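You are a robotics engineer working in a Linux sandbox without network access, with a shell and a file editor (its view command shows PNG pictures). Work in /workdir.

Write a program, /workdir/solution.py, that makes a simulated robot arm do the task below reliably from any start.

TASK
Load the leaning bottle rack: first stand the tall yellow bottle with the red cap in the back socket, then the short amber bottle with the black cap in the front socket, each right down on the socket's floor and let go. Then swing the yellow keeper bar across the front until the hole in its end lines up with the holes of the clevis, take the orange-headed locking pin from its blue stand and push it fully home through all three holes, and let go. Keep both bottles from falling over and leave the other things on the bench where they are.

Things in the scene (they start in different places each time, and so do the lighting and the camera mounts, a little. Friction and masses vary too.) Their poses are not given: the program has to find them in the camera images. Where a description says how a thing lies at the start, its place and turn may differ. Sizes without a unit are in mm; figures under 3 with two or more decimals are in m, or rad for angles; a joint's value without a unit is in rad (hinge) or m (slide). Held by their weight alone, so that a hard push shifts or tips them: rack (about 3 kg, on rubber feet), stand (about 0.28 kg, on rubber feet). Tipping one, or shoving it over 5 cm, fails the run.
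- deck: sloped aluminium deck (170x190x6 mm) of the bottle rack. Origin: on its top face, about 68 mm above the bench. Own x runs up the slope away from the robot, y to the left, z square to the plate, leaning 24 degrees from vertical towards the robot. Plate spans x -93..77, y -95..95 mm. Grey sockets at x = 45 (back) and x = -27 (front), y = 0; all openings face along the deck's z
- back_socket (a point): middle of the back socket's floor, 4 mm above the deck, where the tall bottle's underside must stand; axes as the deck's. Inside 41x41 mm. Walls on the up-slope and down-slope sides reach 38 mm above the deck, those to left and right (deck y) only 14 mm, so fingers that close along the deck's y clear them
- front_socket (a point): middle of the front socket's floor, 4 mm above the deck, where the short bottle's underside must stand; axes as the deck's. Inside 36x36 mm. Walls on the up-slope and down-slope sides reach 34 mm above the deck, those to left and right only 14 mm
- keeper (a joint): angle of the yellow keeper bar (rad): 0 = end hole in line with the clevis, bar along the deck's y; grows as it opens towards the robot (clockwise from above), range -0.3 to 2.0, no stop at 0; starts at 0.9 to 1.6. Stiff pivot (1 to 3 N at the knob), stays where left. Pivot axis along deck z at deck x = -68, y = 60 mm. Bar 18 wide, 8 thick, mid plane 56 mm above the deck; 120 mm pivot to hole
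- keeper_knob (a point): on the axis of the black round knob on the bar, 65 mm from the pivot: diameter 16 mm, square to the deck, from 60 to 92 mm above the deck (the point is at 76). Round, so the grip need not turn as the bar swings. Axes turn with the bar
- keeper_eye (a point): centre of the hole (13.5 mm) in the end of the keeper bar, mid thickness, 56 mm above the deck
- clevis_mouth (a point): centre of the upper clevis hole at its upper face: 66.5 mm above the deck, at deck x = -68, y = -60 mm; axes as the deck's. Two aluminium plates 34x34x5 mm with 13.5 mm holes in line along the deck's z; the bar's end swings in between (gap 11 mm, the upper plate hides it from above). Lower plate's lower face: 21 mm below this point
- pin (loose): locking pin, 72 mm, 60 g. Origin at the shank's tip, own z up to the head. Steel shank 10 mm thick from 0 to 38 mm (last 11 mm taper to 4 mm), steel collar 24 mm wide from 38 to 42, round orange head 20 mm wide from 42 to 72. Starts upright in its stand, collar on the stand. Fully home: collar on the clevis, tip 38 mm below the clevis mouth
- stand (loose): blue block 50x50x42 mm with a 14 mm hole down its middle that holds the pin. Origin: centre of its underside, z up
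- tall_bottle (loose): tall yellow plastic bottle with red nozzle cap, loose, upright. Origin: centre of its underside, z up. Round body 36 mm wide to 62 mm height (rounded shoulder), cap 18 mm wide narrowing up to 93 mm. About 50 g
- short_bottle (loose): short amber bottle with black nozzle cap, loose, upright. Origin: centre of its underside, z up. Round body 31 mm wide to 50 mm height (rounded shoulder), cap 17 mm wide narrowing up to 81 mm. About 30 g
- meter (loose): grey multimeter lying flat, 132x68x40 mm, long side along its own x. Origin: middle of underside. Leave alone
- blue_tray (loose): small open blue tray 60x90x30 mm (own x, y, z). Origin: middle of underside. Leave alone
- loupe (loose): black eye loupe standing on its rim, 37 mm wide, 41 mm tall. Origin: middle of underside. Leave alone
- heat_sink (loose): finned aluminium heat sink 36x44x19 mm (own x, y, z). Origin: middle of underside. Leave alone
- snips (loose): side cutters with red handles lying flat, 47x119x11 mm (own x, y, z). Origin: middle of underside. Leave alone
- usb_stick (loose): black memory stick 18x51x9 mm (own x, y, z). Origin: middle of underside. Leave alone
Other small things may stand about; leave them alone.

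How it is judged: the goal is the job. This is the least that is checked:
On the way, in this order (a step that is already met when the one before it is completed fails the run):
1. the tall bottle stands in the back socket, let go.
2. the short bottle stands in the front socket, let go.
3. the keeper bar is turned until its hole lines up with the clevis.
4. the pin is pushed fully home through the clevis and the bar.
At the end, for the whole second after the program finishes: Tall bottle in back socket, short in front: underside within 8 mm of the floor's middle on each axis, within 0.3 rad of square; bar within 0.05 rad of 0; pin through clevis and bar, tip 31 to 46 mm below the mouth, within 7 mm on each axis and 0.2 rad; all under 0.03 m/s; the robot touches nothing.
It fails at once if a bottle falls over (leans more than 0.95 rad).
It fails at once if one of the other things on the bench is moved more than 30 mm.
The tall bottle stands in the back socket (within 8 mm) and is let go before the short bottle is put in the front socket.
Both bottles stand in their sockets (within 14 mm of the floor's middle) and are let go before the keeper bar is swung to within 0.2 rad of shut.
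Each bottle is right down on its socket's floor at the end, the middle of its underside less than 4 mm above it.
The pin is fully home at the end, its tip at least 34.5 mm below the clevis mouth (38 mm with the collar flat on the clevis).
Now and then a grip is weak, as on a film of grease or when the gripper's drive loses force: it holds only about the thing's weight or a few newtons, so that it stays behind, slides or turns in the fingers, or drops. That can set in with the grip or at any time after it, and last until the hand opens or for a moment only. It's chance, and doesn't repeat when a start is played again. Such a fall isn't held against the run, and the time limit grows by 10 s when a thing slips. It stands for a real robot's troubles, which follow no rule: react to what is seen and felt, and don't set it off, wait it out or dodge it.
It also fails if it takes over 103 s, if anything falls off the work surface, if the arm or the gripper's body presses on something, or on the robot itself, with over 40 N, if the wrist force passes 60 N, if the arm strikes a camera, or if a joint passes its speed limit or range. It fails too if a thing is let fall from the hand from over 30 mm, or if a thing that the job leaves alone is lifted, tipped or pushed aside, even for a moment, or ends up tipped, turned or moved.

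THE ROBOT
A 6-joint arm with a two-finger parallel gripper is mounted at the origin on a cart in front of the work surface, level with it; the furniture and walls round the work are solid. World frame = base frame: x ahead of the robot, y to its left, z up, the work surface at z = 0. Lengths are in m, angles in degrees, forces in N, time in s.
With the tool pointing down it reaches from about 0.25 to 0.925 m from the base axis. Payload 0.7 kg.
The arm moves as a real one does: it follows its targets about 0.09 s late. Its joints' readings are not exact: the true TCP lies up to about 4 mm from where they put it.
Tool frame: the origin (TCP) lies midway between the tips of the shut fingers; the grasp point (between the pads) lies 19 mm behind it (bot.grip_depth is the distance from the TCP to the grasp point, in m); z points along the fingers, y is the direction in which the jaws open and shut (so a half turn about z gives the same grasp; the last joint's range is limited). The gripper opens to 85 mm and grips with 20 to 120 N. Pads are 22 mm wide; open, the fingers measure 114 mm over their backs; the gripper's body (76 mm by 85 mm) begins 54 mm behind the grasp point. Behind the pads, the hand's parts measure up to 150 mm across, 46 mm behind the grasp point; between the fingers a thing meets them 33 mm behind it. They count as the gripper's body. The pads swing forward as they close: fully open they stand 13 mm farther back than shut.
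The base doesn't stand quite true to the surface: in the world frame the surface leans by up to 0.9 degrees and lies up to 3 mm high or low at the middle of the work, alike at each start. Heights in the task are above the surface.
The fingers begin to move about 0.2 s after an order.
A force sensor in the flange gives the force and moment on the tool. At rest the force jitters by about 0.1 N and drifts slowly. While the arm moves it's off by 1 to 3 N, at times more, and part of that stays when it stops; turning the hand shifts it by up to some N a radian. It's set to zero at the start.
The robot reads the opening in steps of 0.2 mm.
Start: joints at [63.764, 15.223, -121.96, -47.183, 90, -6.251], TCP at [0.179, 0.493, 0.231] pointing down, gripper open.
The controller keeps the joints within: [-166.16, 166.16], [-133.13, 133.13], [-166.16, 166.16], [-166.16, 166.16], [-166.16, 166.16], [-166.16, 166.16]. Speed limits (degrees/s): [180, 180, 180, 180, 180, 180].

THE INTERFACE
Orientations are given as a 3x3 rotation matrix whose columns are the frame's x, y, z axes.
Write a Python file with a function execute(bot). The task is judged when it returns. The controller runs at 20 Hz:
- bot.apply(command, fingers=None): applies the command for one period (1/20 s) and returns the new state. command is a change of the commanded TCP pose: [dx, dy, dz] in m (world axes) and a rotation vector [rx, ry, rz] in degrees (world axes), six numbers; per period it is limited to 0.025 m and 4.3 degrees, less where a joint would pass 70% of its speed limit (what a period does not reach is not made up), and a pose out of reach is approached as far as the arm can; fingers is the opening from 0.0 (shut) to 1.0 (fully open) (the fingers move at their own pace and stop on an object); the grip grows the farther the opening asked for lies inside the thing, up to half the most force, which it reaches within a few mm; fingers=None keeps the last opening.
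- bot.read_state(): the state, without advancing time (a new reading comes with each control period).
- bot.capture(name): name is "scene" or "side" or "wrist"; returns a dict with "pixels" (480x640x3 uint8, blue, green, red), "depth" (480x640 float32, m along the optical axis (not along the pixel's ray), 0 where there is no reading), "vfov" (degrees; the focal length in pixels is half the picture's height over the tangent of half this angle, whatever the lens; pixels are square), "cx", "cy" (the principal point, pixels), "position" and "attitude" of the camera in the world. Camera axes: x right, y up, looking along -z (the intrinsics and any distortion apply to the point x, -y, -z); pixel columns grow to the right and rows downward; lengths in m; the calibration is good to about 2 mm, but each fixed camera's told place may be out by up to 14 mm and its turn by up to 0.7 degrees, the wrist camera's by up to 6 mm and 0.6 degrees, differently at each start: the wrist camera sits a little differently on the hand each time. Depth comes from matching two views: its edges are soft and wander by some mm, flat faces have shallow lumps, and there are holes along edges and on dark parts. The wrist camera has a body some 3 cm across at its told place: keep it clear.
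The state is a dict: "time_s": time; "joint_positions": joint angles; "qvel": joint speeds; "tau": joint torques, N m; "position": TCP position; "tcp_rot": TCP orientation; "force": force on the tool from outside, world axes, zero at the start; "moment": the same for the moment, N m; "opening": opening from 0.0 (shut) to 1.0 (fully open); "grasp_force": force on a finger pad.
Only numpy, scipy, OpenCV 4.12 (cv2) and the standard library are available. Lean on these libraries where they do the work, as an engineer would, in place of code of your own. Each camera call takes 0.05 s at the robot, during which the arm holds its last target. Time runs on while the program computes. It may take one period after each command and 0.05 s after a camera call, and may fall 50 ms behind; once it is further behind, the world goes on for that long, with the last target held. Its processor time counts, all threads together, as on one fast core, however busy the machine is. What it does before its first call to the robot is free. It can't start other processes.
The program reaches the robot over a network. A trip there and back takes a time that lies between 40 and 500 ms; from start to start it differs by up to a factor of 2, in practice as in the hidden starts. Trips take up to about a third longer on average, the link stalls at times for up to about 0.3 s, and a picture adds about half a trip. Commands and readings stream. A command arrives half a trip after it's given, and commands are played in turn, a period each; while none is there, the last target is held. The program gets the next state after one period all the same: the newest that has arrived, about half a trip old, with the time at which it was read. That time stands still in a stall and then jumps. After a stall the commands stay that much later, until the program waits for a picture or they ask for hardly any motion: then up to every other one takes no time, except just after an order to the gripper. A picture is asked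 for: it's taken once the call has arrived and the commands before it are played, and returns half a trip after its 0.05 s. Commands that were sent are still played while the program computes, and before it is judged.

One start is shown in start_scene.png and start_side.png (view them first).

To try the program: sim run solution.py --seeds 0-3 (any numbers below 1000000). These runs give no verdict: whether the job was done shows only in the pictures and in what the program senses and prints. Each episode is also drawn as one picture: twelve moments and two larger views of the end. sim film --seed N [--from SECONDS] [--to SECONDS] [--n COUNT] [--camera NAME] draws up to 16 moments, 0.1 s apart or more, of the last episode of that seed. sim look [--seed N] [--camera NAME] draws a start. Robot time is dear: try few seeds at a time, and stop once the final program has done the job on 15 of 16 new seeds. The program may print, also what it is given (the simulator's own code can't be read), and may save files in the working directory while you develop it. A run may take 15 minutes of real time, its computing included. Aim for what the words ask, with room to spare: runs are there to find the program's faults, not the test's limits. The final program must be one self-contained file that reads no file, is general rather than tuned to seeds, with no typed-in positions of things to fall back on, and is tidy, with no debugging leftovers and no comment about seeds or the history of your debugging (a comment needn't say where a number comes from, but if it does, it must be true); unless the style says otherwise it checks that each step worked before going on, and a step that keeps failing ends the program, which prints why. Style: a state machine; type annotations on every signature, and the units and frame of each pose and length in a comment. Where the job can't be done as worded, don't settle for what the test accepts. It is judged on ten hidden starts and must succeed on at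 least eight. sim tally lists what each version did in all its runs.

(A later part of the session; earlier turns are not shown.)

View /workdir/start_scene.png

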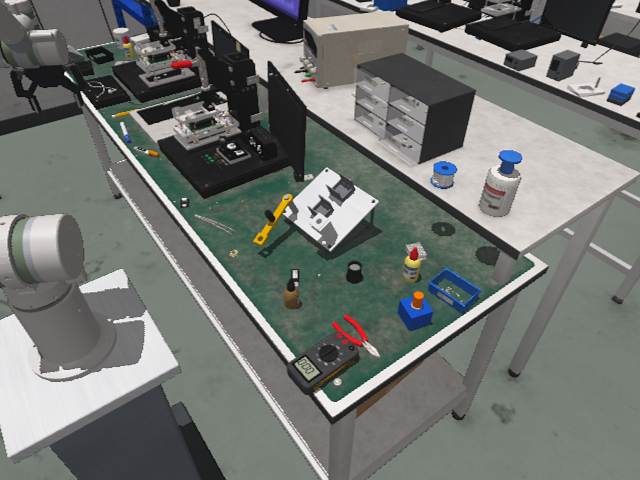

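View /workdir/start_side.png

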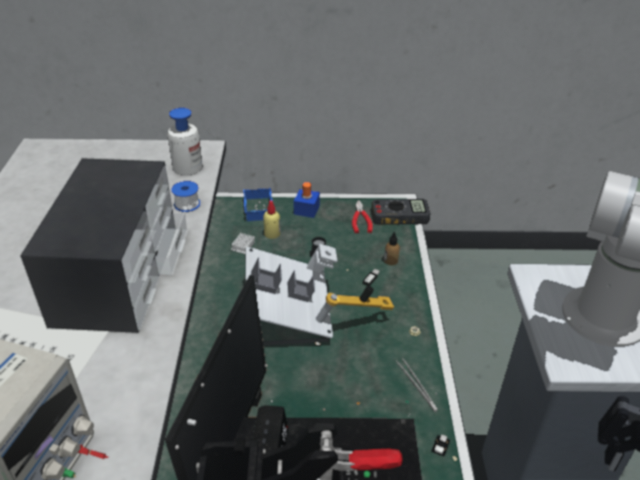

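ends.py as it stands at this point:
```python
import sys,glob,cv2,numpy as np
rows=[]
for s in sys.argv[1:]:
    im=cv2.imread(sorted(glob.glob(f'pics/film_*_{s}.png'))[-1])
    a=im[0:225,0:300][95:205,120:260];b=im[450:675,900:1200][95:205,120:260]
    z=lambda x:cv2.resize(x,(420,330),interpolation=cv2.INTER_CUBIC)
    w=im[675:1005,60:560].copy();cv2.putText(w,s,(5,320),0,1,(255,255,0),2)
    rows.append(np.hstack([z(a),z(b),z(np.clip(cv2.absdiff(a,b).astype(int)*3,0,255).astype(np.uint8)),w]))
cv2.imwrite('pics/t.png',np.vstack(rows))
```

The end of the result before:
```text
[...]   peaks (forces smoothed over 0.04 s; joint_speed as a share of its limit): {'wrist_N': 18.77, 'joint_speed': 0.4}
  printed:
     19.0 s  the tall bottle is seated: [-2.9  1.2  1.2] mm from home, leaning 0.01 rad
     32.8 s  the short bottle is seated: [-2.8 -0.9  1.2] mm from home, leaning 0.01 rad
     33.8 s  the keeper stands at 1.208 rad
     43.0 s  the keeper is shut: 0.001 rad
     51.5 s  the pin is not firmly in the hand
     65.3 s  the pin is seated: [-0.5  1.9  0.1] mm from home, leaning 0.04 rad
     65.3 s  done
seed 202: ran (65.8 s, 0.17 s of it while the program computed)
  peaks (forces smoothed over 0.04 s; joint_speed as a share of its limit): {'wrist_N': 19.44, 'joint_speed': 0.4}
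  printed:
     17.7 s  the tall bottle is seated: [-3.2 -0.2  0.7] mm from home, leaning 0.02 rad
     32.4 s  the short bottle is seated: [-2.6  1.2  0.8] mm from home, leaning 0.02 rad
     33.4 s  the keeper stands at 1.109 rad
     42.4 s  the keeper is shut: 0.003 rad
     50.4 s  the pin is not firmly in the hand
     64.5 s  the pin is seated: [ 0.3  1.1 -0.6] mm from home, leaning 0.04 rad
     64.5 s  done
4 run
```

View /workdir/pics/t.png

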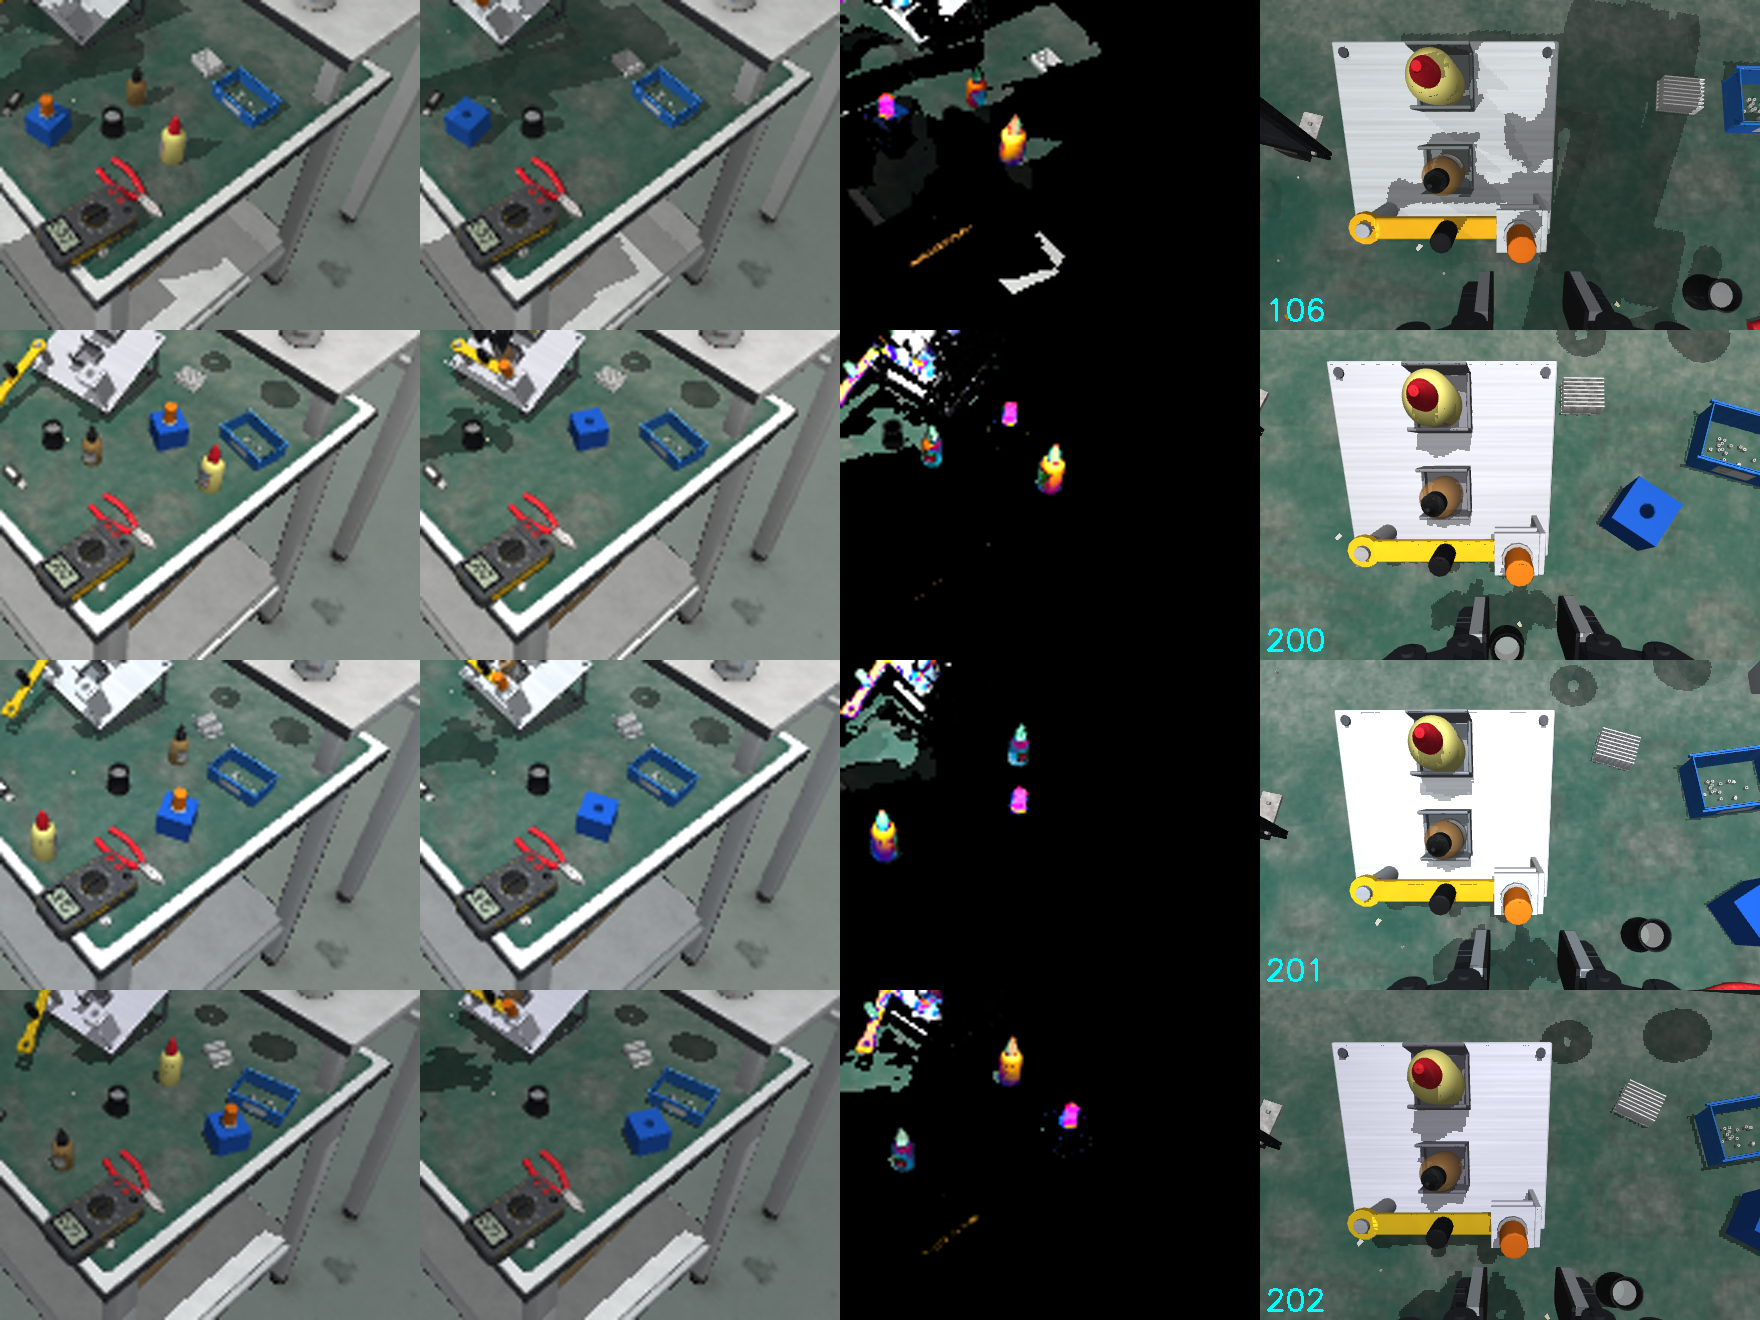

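```bash
cd /workdir; sim run solution.py --seeds 203-208 | grep -v drawn; python3 ends.py 203 204 205 206 207 208
```

View /workdir/pics/t.png

```text
seed 203: ran (57.93 s, 0.15 s of it while the program computed)
  peaks (forces smoothed over 0.04 s; joint_speed as a share of its limit): {'wrist_N': 20.72, 'joint_speed': 0.41}
  printed:
     18.3 s  the tall bottle is seated: [-2.6  2.4  0.7] mm from home, leaning 0.01 rad
     32.4 s  the short bottle is seated: [-2.2  0.8  0.3] mm from home, leaning 0.03 rad
     33.4 s  the keeper stands at 1.121 rad
     42.4 s  the keeper is shut: -0.001 rad
     56.6 s  the pin is seated: [-1.  -0.  -0.3] mm from home, leaning 0.03 rad
     56.6 s  done
seed 204: ran (76.43 s, 0.06 s of it while the program computed)
  peaks (forces smoothed over 0.04 s; joint_speed as a share of its limit): {'wrist_N': 19.15, 'joint_speed': 0.4}
  printed:
     12.6 s  the tall bottle is not firmly in the hand
     27.1 s  the tall bottle is seated: [-2.9  0.5  0.2] mm from home, leaning 0.01 rad
     36.6 s  the short bottle is not firmly in the hand
     50.9 s  the short bottle is seated: [-2.3 -0.1  0.6] mm from home, leaning 0.02 rad
     51.9 s  the keeper stands at 0.906 rad
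     60.5 s  the keeper is shut: -0.002 rad
     75.1 s  the pin is seated: [ 0.1  0.5 -0.5] mm from home, leaning 0.03 rad
     75.1 s  done
seed 205: ran (70.13 s, 0.16 s of it while the program computed)
  peaks (forces smoothed over 0.04 s; joint_speed as a share of its limit): {'wrist_N': 24.74, 'joint_speed': 0.49}
  printed:
     13.1 s  the tall bottle is not firmly in the hand
     27.5 s  the tall bottle is seated: [-2.5  2.1  0.9] mm from home, leaning 0.02 rad
     43.1 s  the short bottle is seated: [-2.1  0.7  1. ] mm from home, leaning 0.02 rad
     44.2 s  the keeper stands at 1.189 rad
     53.7 s  the keeper is shut: 0.004 rad
     68.8 s  the pin is seated: [-0.4  0.6 -0. ] mm from home, leaning 0.03 rad
     68.8 s  done
seed 206: ran (59.81 s, 0.16 s of it while the program computed)
  peaks (forces smoothed over 0.04 s; joint_speed as a share of its limit): {'wrist_N': 20.17, 'joint_speed': 0.42}
  printed:
     18.3 s  the tall bottle is seated: [-4.   1.   1.2] mm from home, leaning 0.01 rad
     33.2 s  the short bottle is seated: [-3.   0.2  1. ] mm from home, leaning 0.02 rad
     34.3 s  the keeper stands at 1.270 rad
     43.9 s  the keeper is shut: 0.000 rad
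     58.4 s  the pin is seated: [-1.7 -0.2 -0.1] mm from home, leaning 0.00 rad
     58.4 s  done
seed 207: ran (58.75 s, 0.16 s of it while the program computed)
  peaks (forces smoothed over 0.04 s; joint_speed as a share of its limit): {'wrist_N': 17.97, 'joint_speed': 0.41}
  printed:
     18.2 s  the tall bottle is seated: [-3.1  0.4  0.9] mm from home, leaning 0.01 rad
     32.1 s  the short bottle is seated: [-2.9  1.2  0.7] mm from home, leaning 0.02 rad
     33.1 s  the keeper stands at 1.469 rad
     42.7 s  the keeper is shut: 0.007 rad
     57.4 s  the pin is seated: [-0.8  0.3 -0.3] mm from home, leaning 0.04 rad
     57.4 s  done
seed 208: ran (61.4 s, 0.05 s of it while the program computed)
  peaks (forces smoothed over 0.04 s; joint_speed as a share of its limit): {'wrist_N': 23.73, 'joint_speed': 0.41}
  printed:
     18.5 s  the tall bottle is seated: [-2.9  0.6  1.2] mm from home, leaning 0.02 rad
     33.4 s  the short bottle is seated: [-2.4  0.3  1. ] mm from home, leaning 0.02 rad
     34.6 s  the keeper stands at 1.496 rad
     44.6 s  the keeper is shut: -0.008 rad
     60.0 s  the pin is seated: [-0.3 -0.8 -0.1] mm from home, leaning 0.03 rad
     60.0 s  done
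6 run
```

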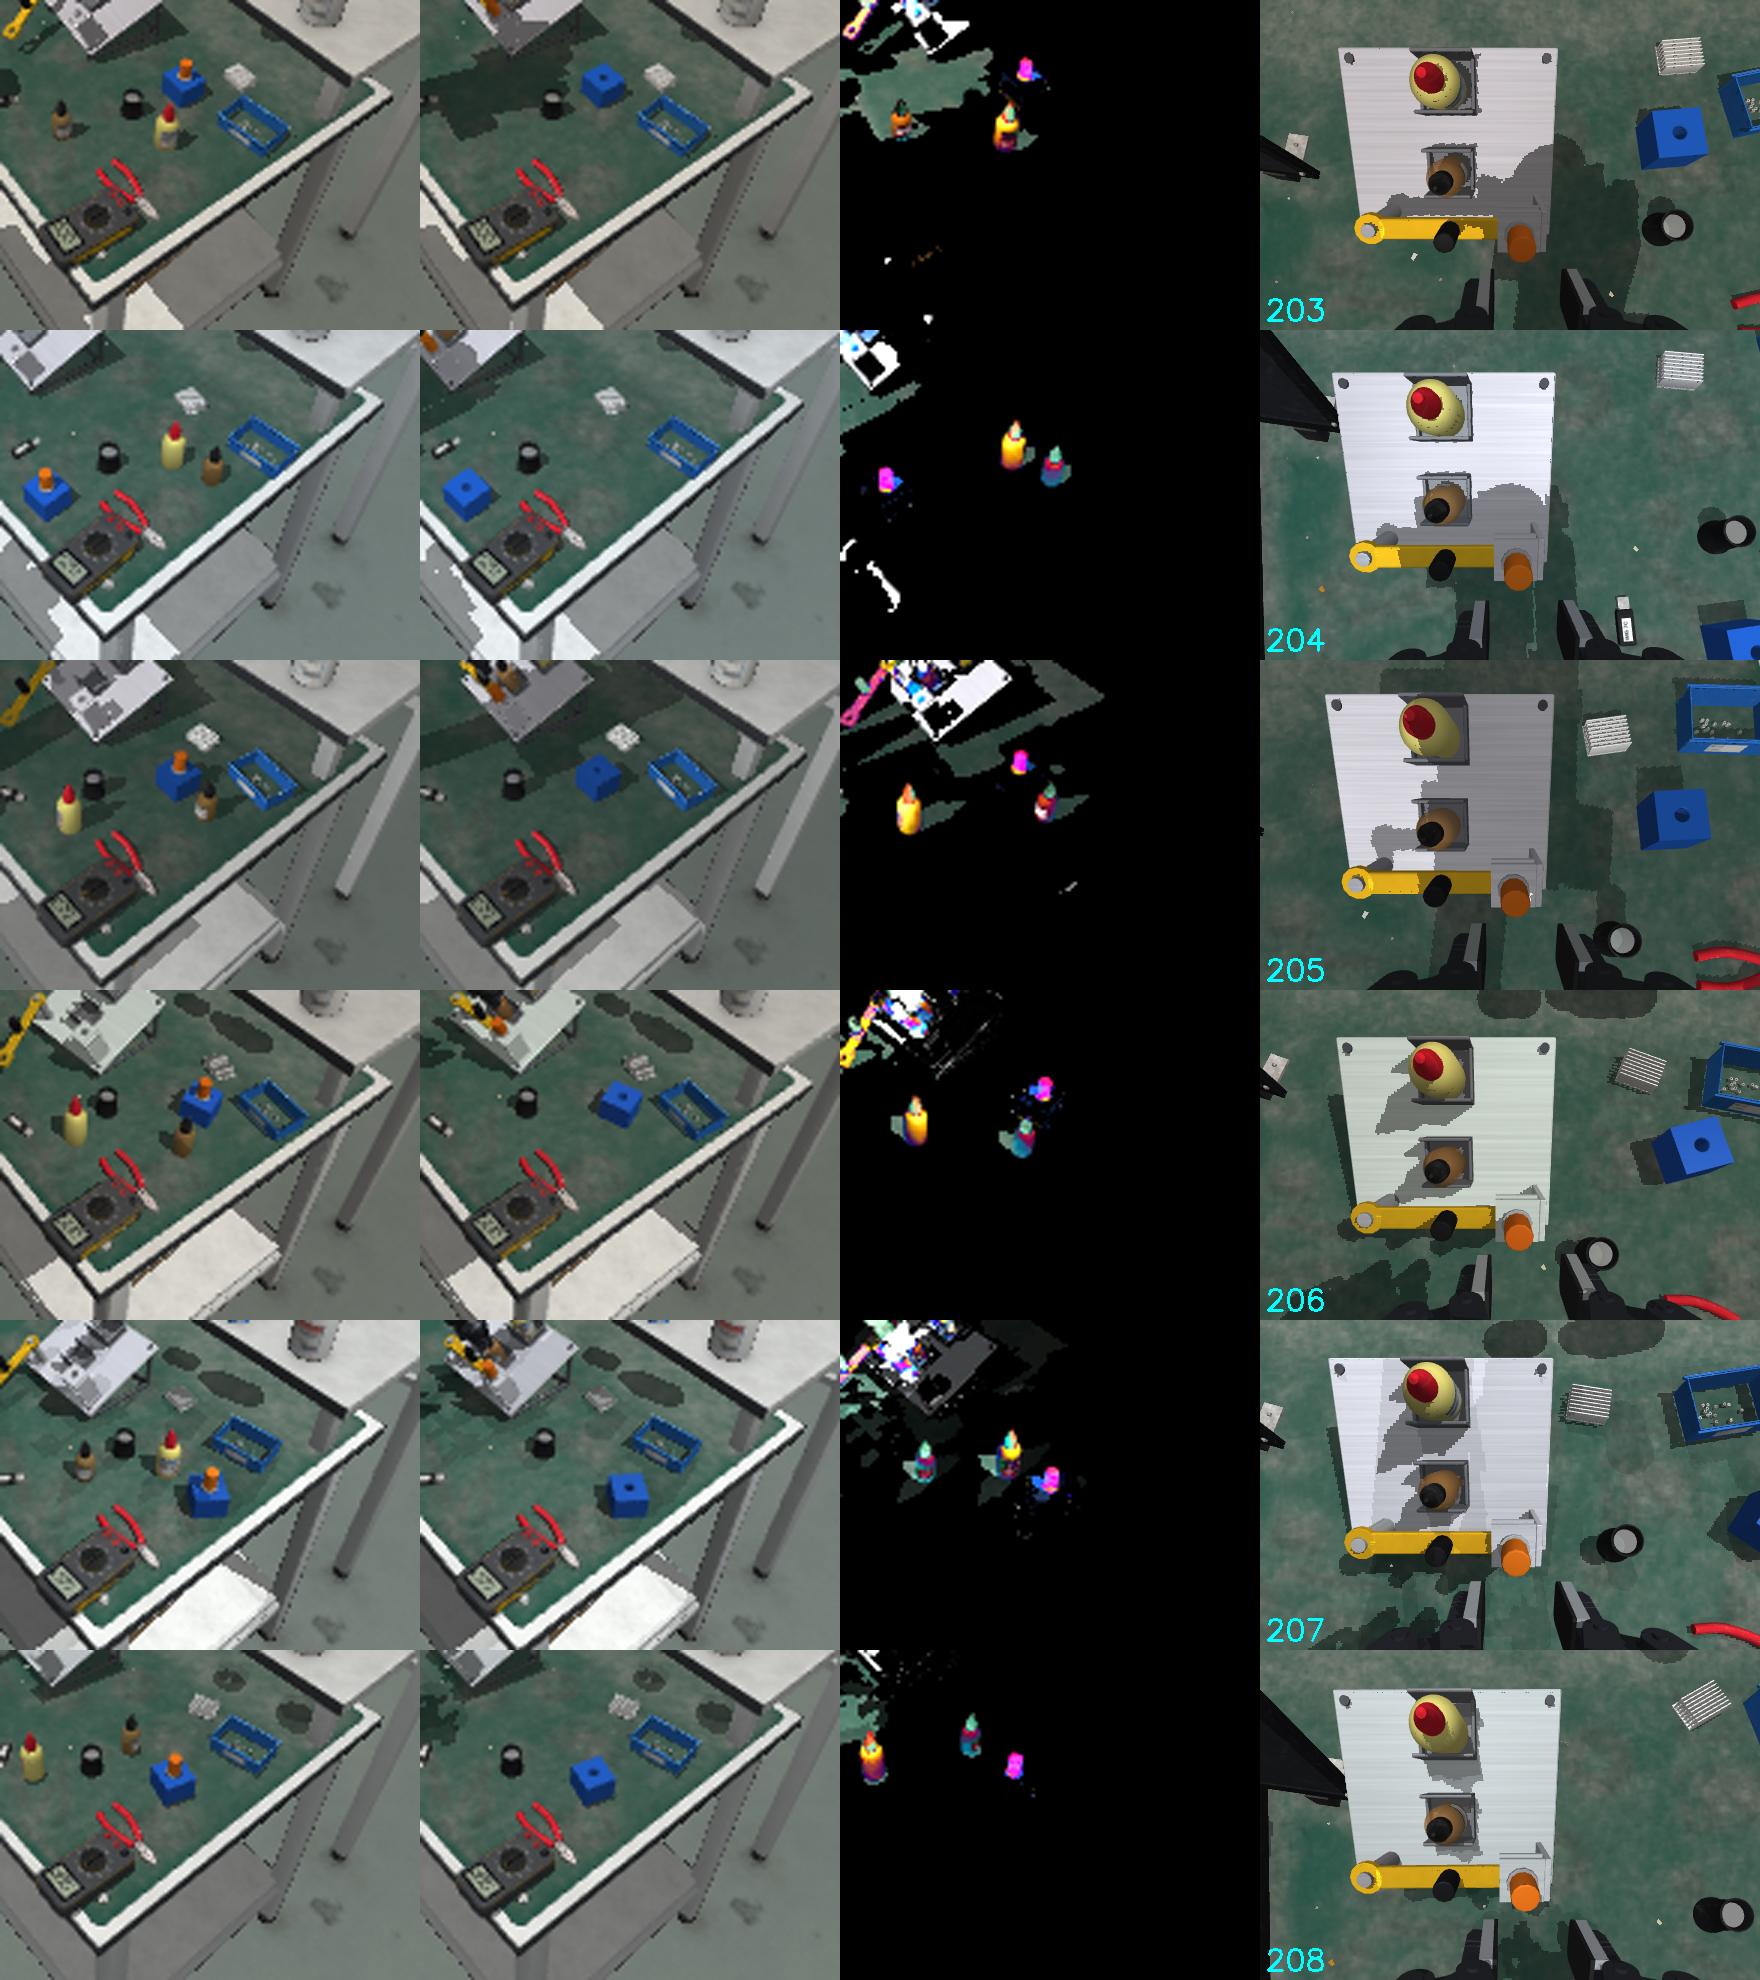

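```bash
cd /workdir; sim run solution.py --seeds 209-215 | grep -v drawn; python3 ends.py 209 210 211 212 213 214 215; md5sum solution.py; sim tally | tail -25
```

View /workdir/pics/t.png

```text
seed 209: ran (58.46 s, 0.17 s of it while the program computed)
  peaks (forces smoothed over 0.04 s; joint_speed as a share of its limit): {'wrist_N': 18.48, 'joint_speed': 0.45}
  printed:
     18.2 s  the tall bottle is seated: [-2.8  2.1  0.5] mm from home, leaning 0.02 rad
     32.6 s  the short bottle is seated: [-1.9  2.5  0.5] mm from home, leaning 0.03 rad
     33.6 s  the keeper stands at 0.995 rad
     42.2 s  the keeper is shut: 0.004 rad
     57.1 s  the pin is seated: [ 1.2 -0.1 -0.6] mm from home, leaning 0.06 rad
     57.1 s  done
seed 210: ran (57.88 s, 0.06 s of it while the program computed)
  peaks (forces smoothed over 0.04 s; joint_speed as a share of its limit): {'wrist_N': 22.58, 'joint_speed': 0.39}
  printed:
     18.0 s  the tall bottle is seated: [-2.3  1.6  0.9] mm from home, leaning 0.01 rad
     31.9 s  the short bottle is seated: [-2.1 -0.7  0.9] mm from home, leaning 0.03 rad
     33.0 s  the keeper stands at 0.910 rad
     41.7 s  the keeper is shut: 0.001 rad
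     56.5 s  the pin is seated: [-1.4 -0.6  0.5] mm from home, leaning 0.02 rad
     56.5 s  done
seed 211: ran (59.99 s, 0.16 s of it while the program computed)
  peaks (forces smoothed over 0.04 s; joint_speed as a share of its limit): {'wrist_N': 20.3, 'joint_speed': 0.45}
  printed:
     19.3 s  the tall bottle is seated: [-2.6  1.6  0.7] mm from home, leaning 0.01 rad
     33.9 s  the short bottle is seated: [-2.6  0.5  0.9] mm from home, leaning 0.03 rad
     35.0 s  the keeper stands at 0.932 rad
     44.1 s  the keeper is shut: 0.004 rad
     58.6 s  the pin is seated: [-0.2  1.9 -0.3] mm from home, leaning 0.03 rad
     58.6 s  done
seed 212: ran (59.49 s, 0.17 s of it while the program computed)
  peaks (forces smoothed over 0.04 s; joint_speed as a share of its limit): {'wrist_N': 27.13, 'joint_speed': 0.46}
  printed:
     18.4 s  the tall bottle is seated: [-3.6  1.8  0.1] mm from home, leaning 0.02 rad
     32.8 s  the short bottle is seated: [-2.5  3.1  0.1] mm from home, leaning 0.02 rad
     33.9 s  the keeper stands at 1.516 rad
     43.8 s  the keeper is shut: 0.004 rad
     58.1 s  the pin is seated: [ 0.7  1.6 -1.5] mm from home, leaning 0.04 rad
     58.1 s  done
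seed 213: ran (58.99 s, 0.24 s of it while the program computed)
  peaks (forces smoothed over 0.04 s; joint_speed as a share of its limit): {'wrist_N': 18.57, 'joint_speed': 0.44}
  printed:
     18.6 s  the tall bottle is seated: [-3.8  0.3  0.7] mm from home, leaning 0.01 rad
     32.8 s  the short bottle is seated: [-3.1  1.1  0.8] mm from home, leaning 0.01 rad
     33.8 s  the keeper stands at 1.501 rad
     43.5 s  the keeper is shut: 0.002 rad
     57.6 s  the pin is seated: [-0.   3.2 -0.3] mm from home, leaning 0.06 rad
     57.6 s  done
seed 214: ran (68.65 s, 0.1 s of it while the program computed)
  peaks (forces smoothed over 0.04 s; joint_speed as a share of its limit): {'wrist_N': 19.83, 'joint_speed': 0.38}
  printed:
     12.9 s  the tall bottle is not firmly in the hand
     27.3 s  the tall bottle is seated: [-2.6 -0.1  1. ] mm from home, leaning 0.00 rad
     41.7 s  the short bottle is seated: [-3.  -0.2  1. ] mm from home, leaning 0.01 rad
     42.8 s  the keeper stands at 1.048 rad
     51.7 s  the keeper is shut: 0.001 rad
     67.3 s  the pin is seated: [-1.   0.3  0.1] mm from home, leaning 0.03 rad
     67.3 s  done
seed 215: ran (68.54 s, 0.28 s of it while the program computed)
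  peaks (forces smoothed over 0.04 s; joint_speed as a share of its limit): {'wrist_N': 21.23, 'joint_speed': 0.39}
  printed:
     18.9 s  the tall bottle is seated: [-3.4  2.1  1.1] mm from home, leaning 0.01 rad
     27.9 s  the short bottle is not firmly in the hand
     41.9 s  the short bottle is seated: [-2.4  2.4  0.9] mm from home, leaning 0.03 rad
     43.0 s  the keeper stands at 1.267 rad
     52.5 s  the keeper is shut: 0.001 rad
     60.5 s  the pin has slid 5 mm in the fingers
     67.2 s  the pin is seated: [-0.1 -0.  -0.6] mm from home, leaning 0.03 rad
     67.2 s  done
7 run
6d69505554ccbd19230a10cf35fcef16  solution.py
versions 1-3: 6 runs
version 4, dev.py: 6 runs, on seeds 2-7; peak wrist force 26 N, highest fall 0 mm, largest shift of a thing to be left alone 0 mm
version 5, dev.py: 4 runs, on seeds 0,2,6,8; peak wrist force 34 N, highest fall 0 mm, largest shift of a thing to be left alone 1 mm
version 6, devslip.py: 1 runs, on seeds 8; peak wrist force 18 N, highest fall 95 mm, largest shift of a thing to be left alone 0 mm
version 7, devslip.py: 1 runs, on seeds 4; peak wrist force 21 N, highest fall 120 mm, largest shift of a thing to be left alone 0 mm
version 8, devslip.py: 1 runs, on seeds 7; peak wrist force 19 N, highest fall 98 mm, largest shift of a thing to be left alone 0 mm
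version 9, devslip.py: 1 runs, on seeds 2; peak wrist force 18 N, highest fall 109 mm, largest shift of a thing to be left alone 0 mm
version 10, devf.py: 1 runs, on seeds 9; peak wrist force 43 N, highest fall 18 mm, largest shift of a thing to be left alone 4 mm
version 11, devf.py: 1 runs, on seeds 10; peak wrist force 23 N, highest fall 0 mm, largest shift of a thing to be left alone 1 mm
version 12, devslip.py: 1 runs, on seeds 2; peak wrist force 20 N, highest fall 97 mm, largest shift of a thing to be left alone 0 mm
version 13, solution.py: 10 runs, on seeds 100-109; peak wrist force 23 N, highest fall 0 mm, largest shift of a thing to be left alone 2 mm
version 14, dev.py: 1 runs, on seeds 106; peak wrist force 20 N, highest fall 0 mm, largest shift of a thing to be left alone 0 mm
version 15, solution.py as it stands: 17 runs, on seeds 106,200-215; peak wrist force 27 N, highest fall 0 mm, largest shift of a thing to be left alone 1 mm
```

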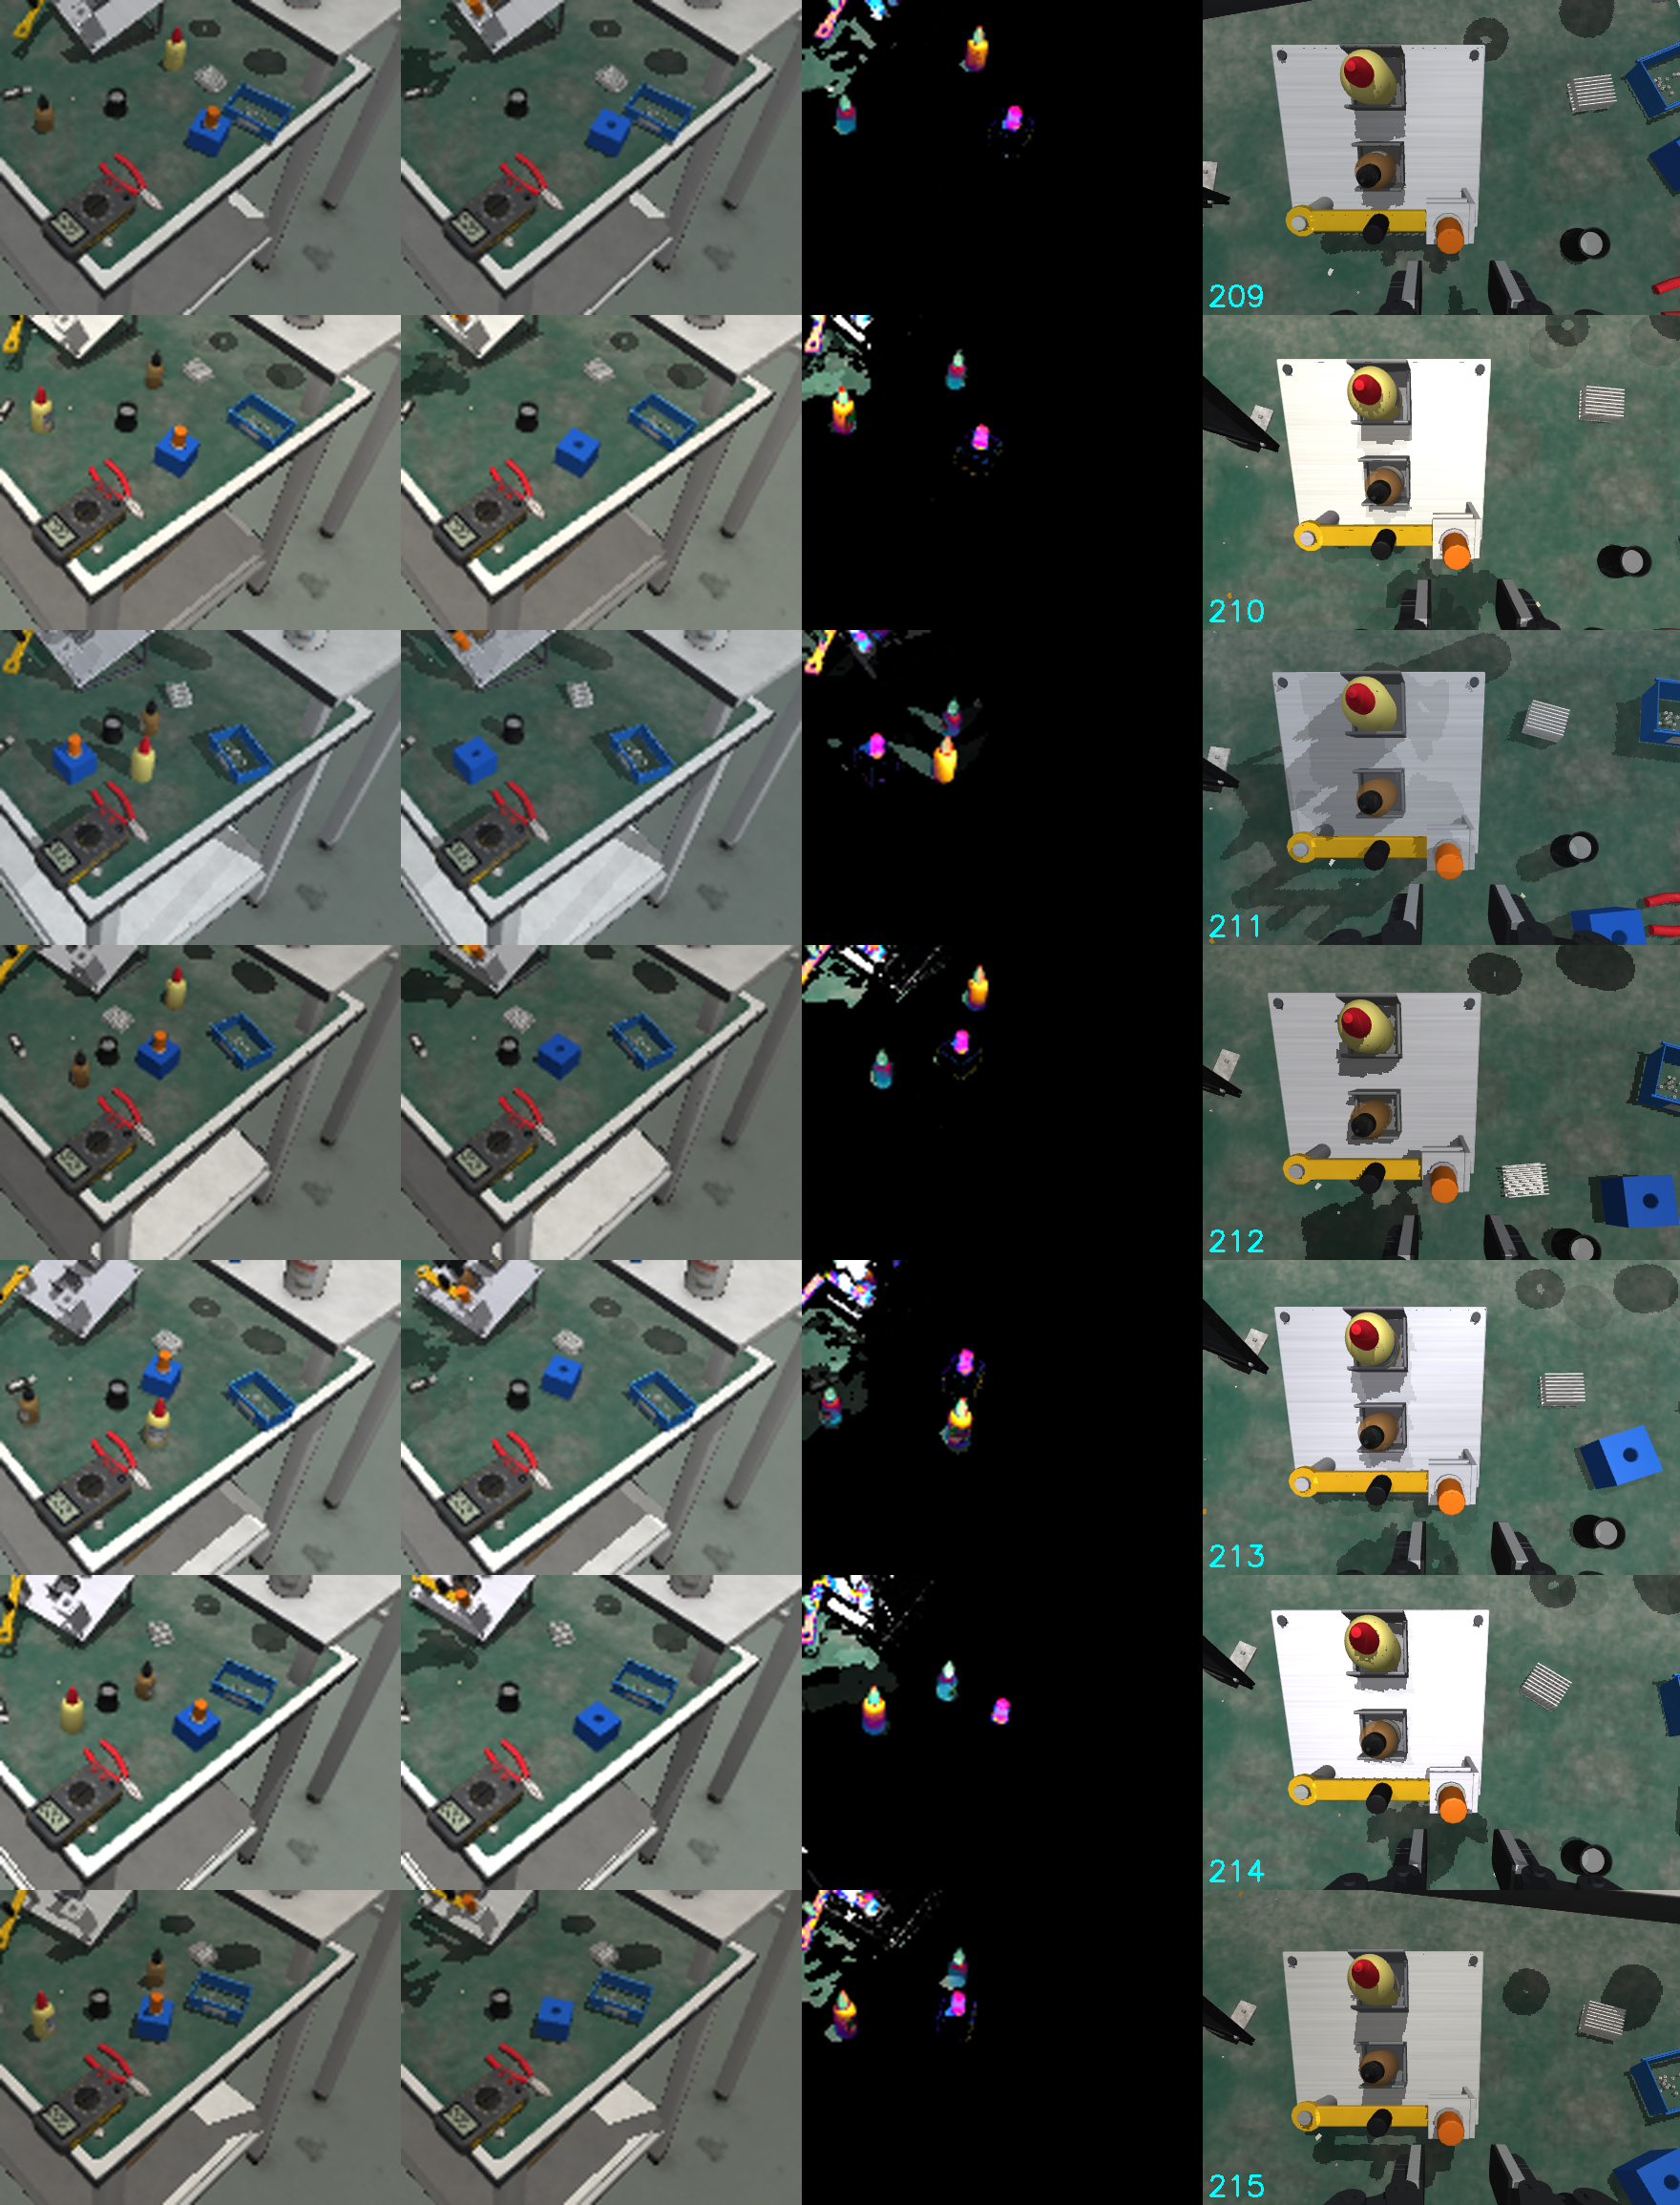

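```bash
cd /workdir; python3 - <<'E'
import ast,re
s=open('solution.py').read();t=ast.parse(s)
print('unannotated',[f.name for f in ast.walk(t) if isinstance(f,ast.FunctionDef) and (f.returns is None or any(a.annotation is None and a.arg!='self' for a in f.args.args+([f.args.vararg] if f.args.vararg else [])+f.args.kwonlyargs))])
names={n.id for n in ast.walk(t) if isinstance(n,ast.Name) and isinstance(n.ctx,ast.Store)}|{f.name for f in ast.walk(t) if isinstance(f,ast.FunctionDef)}|{a.name for n in ast.walk(t) if isinstance(n,ast.ImportFrom) for a in n.names}
print('unused',[n for n in names if len(re.findall(r'\b'+n+r'\b',s))<2]); print(re.findall(r'(?i)seed|open\(|pickle|debug',s), s.count('\n'),'lines')
E
mkdir -p dev && mv t[0-9]*.py probe*.py dev.py devf.py devslip.py v1.py kin.py perc.py util.py show.py ends.py *.txt *.sh data old dev/; rm -rf __pycache__; ls; md5sum solution.py
```

```text
unannotated []
unused ['annotations', '__matmul__', 'execute']
[] 1021 lines
dev
pics
solution.py
start_scene.png
start_side.png
6d69505554ccbd19230a10cf35fcef16  solution.py
```

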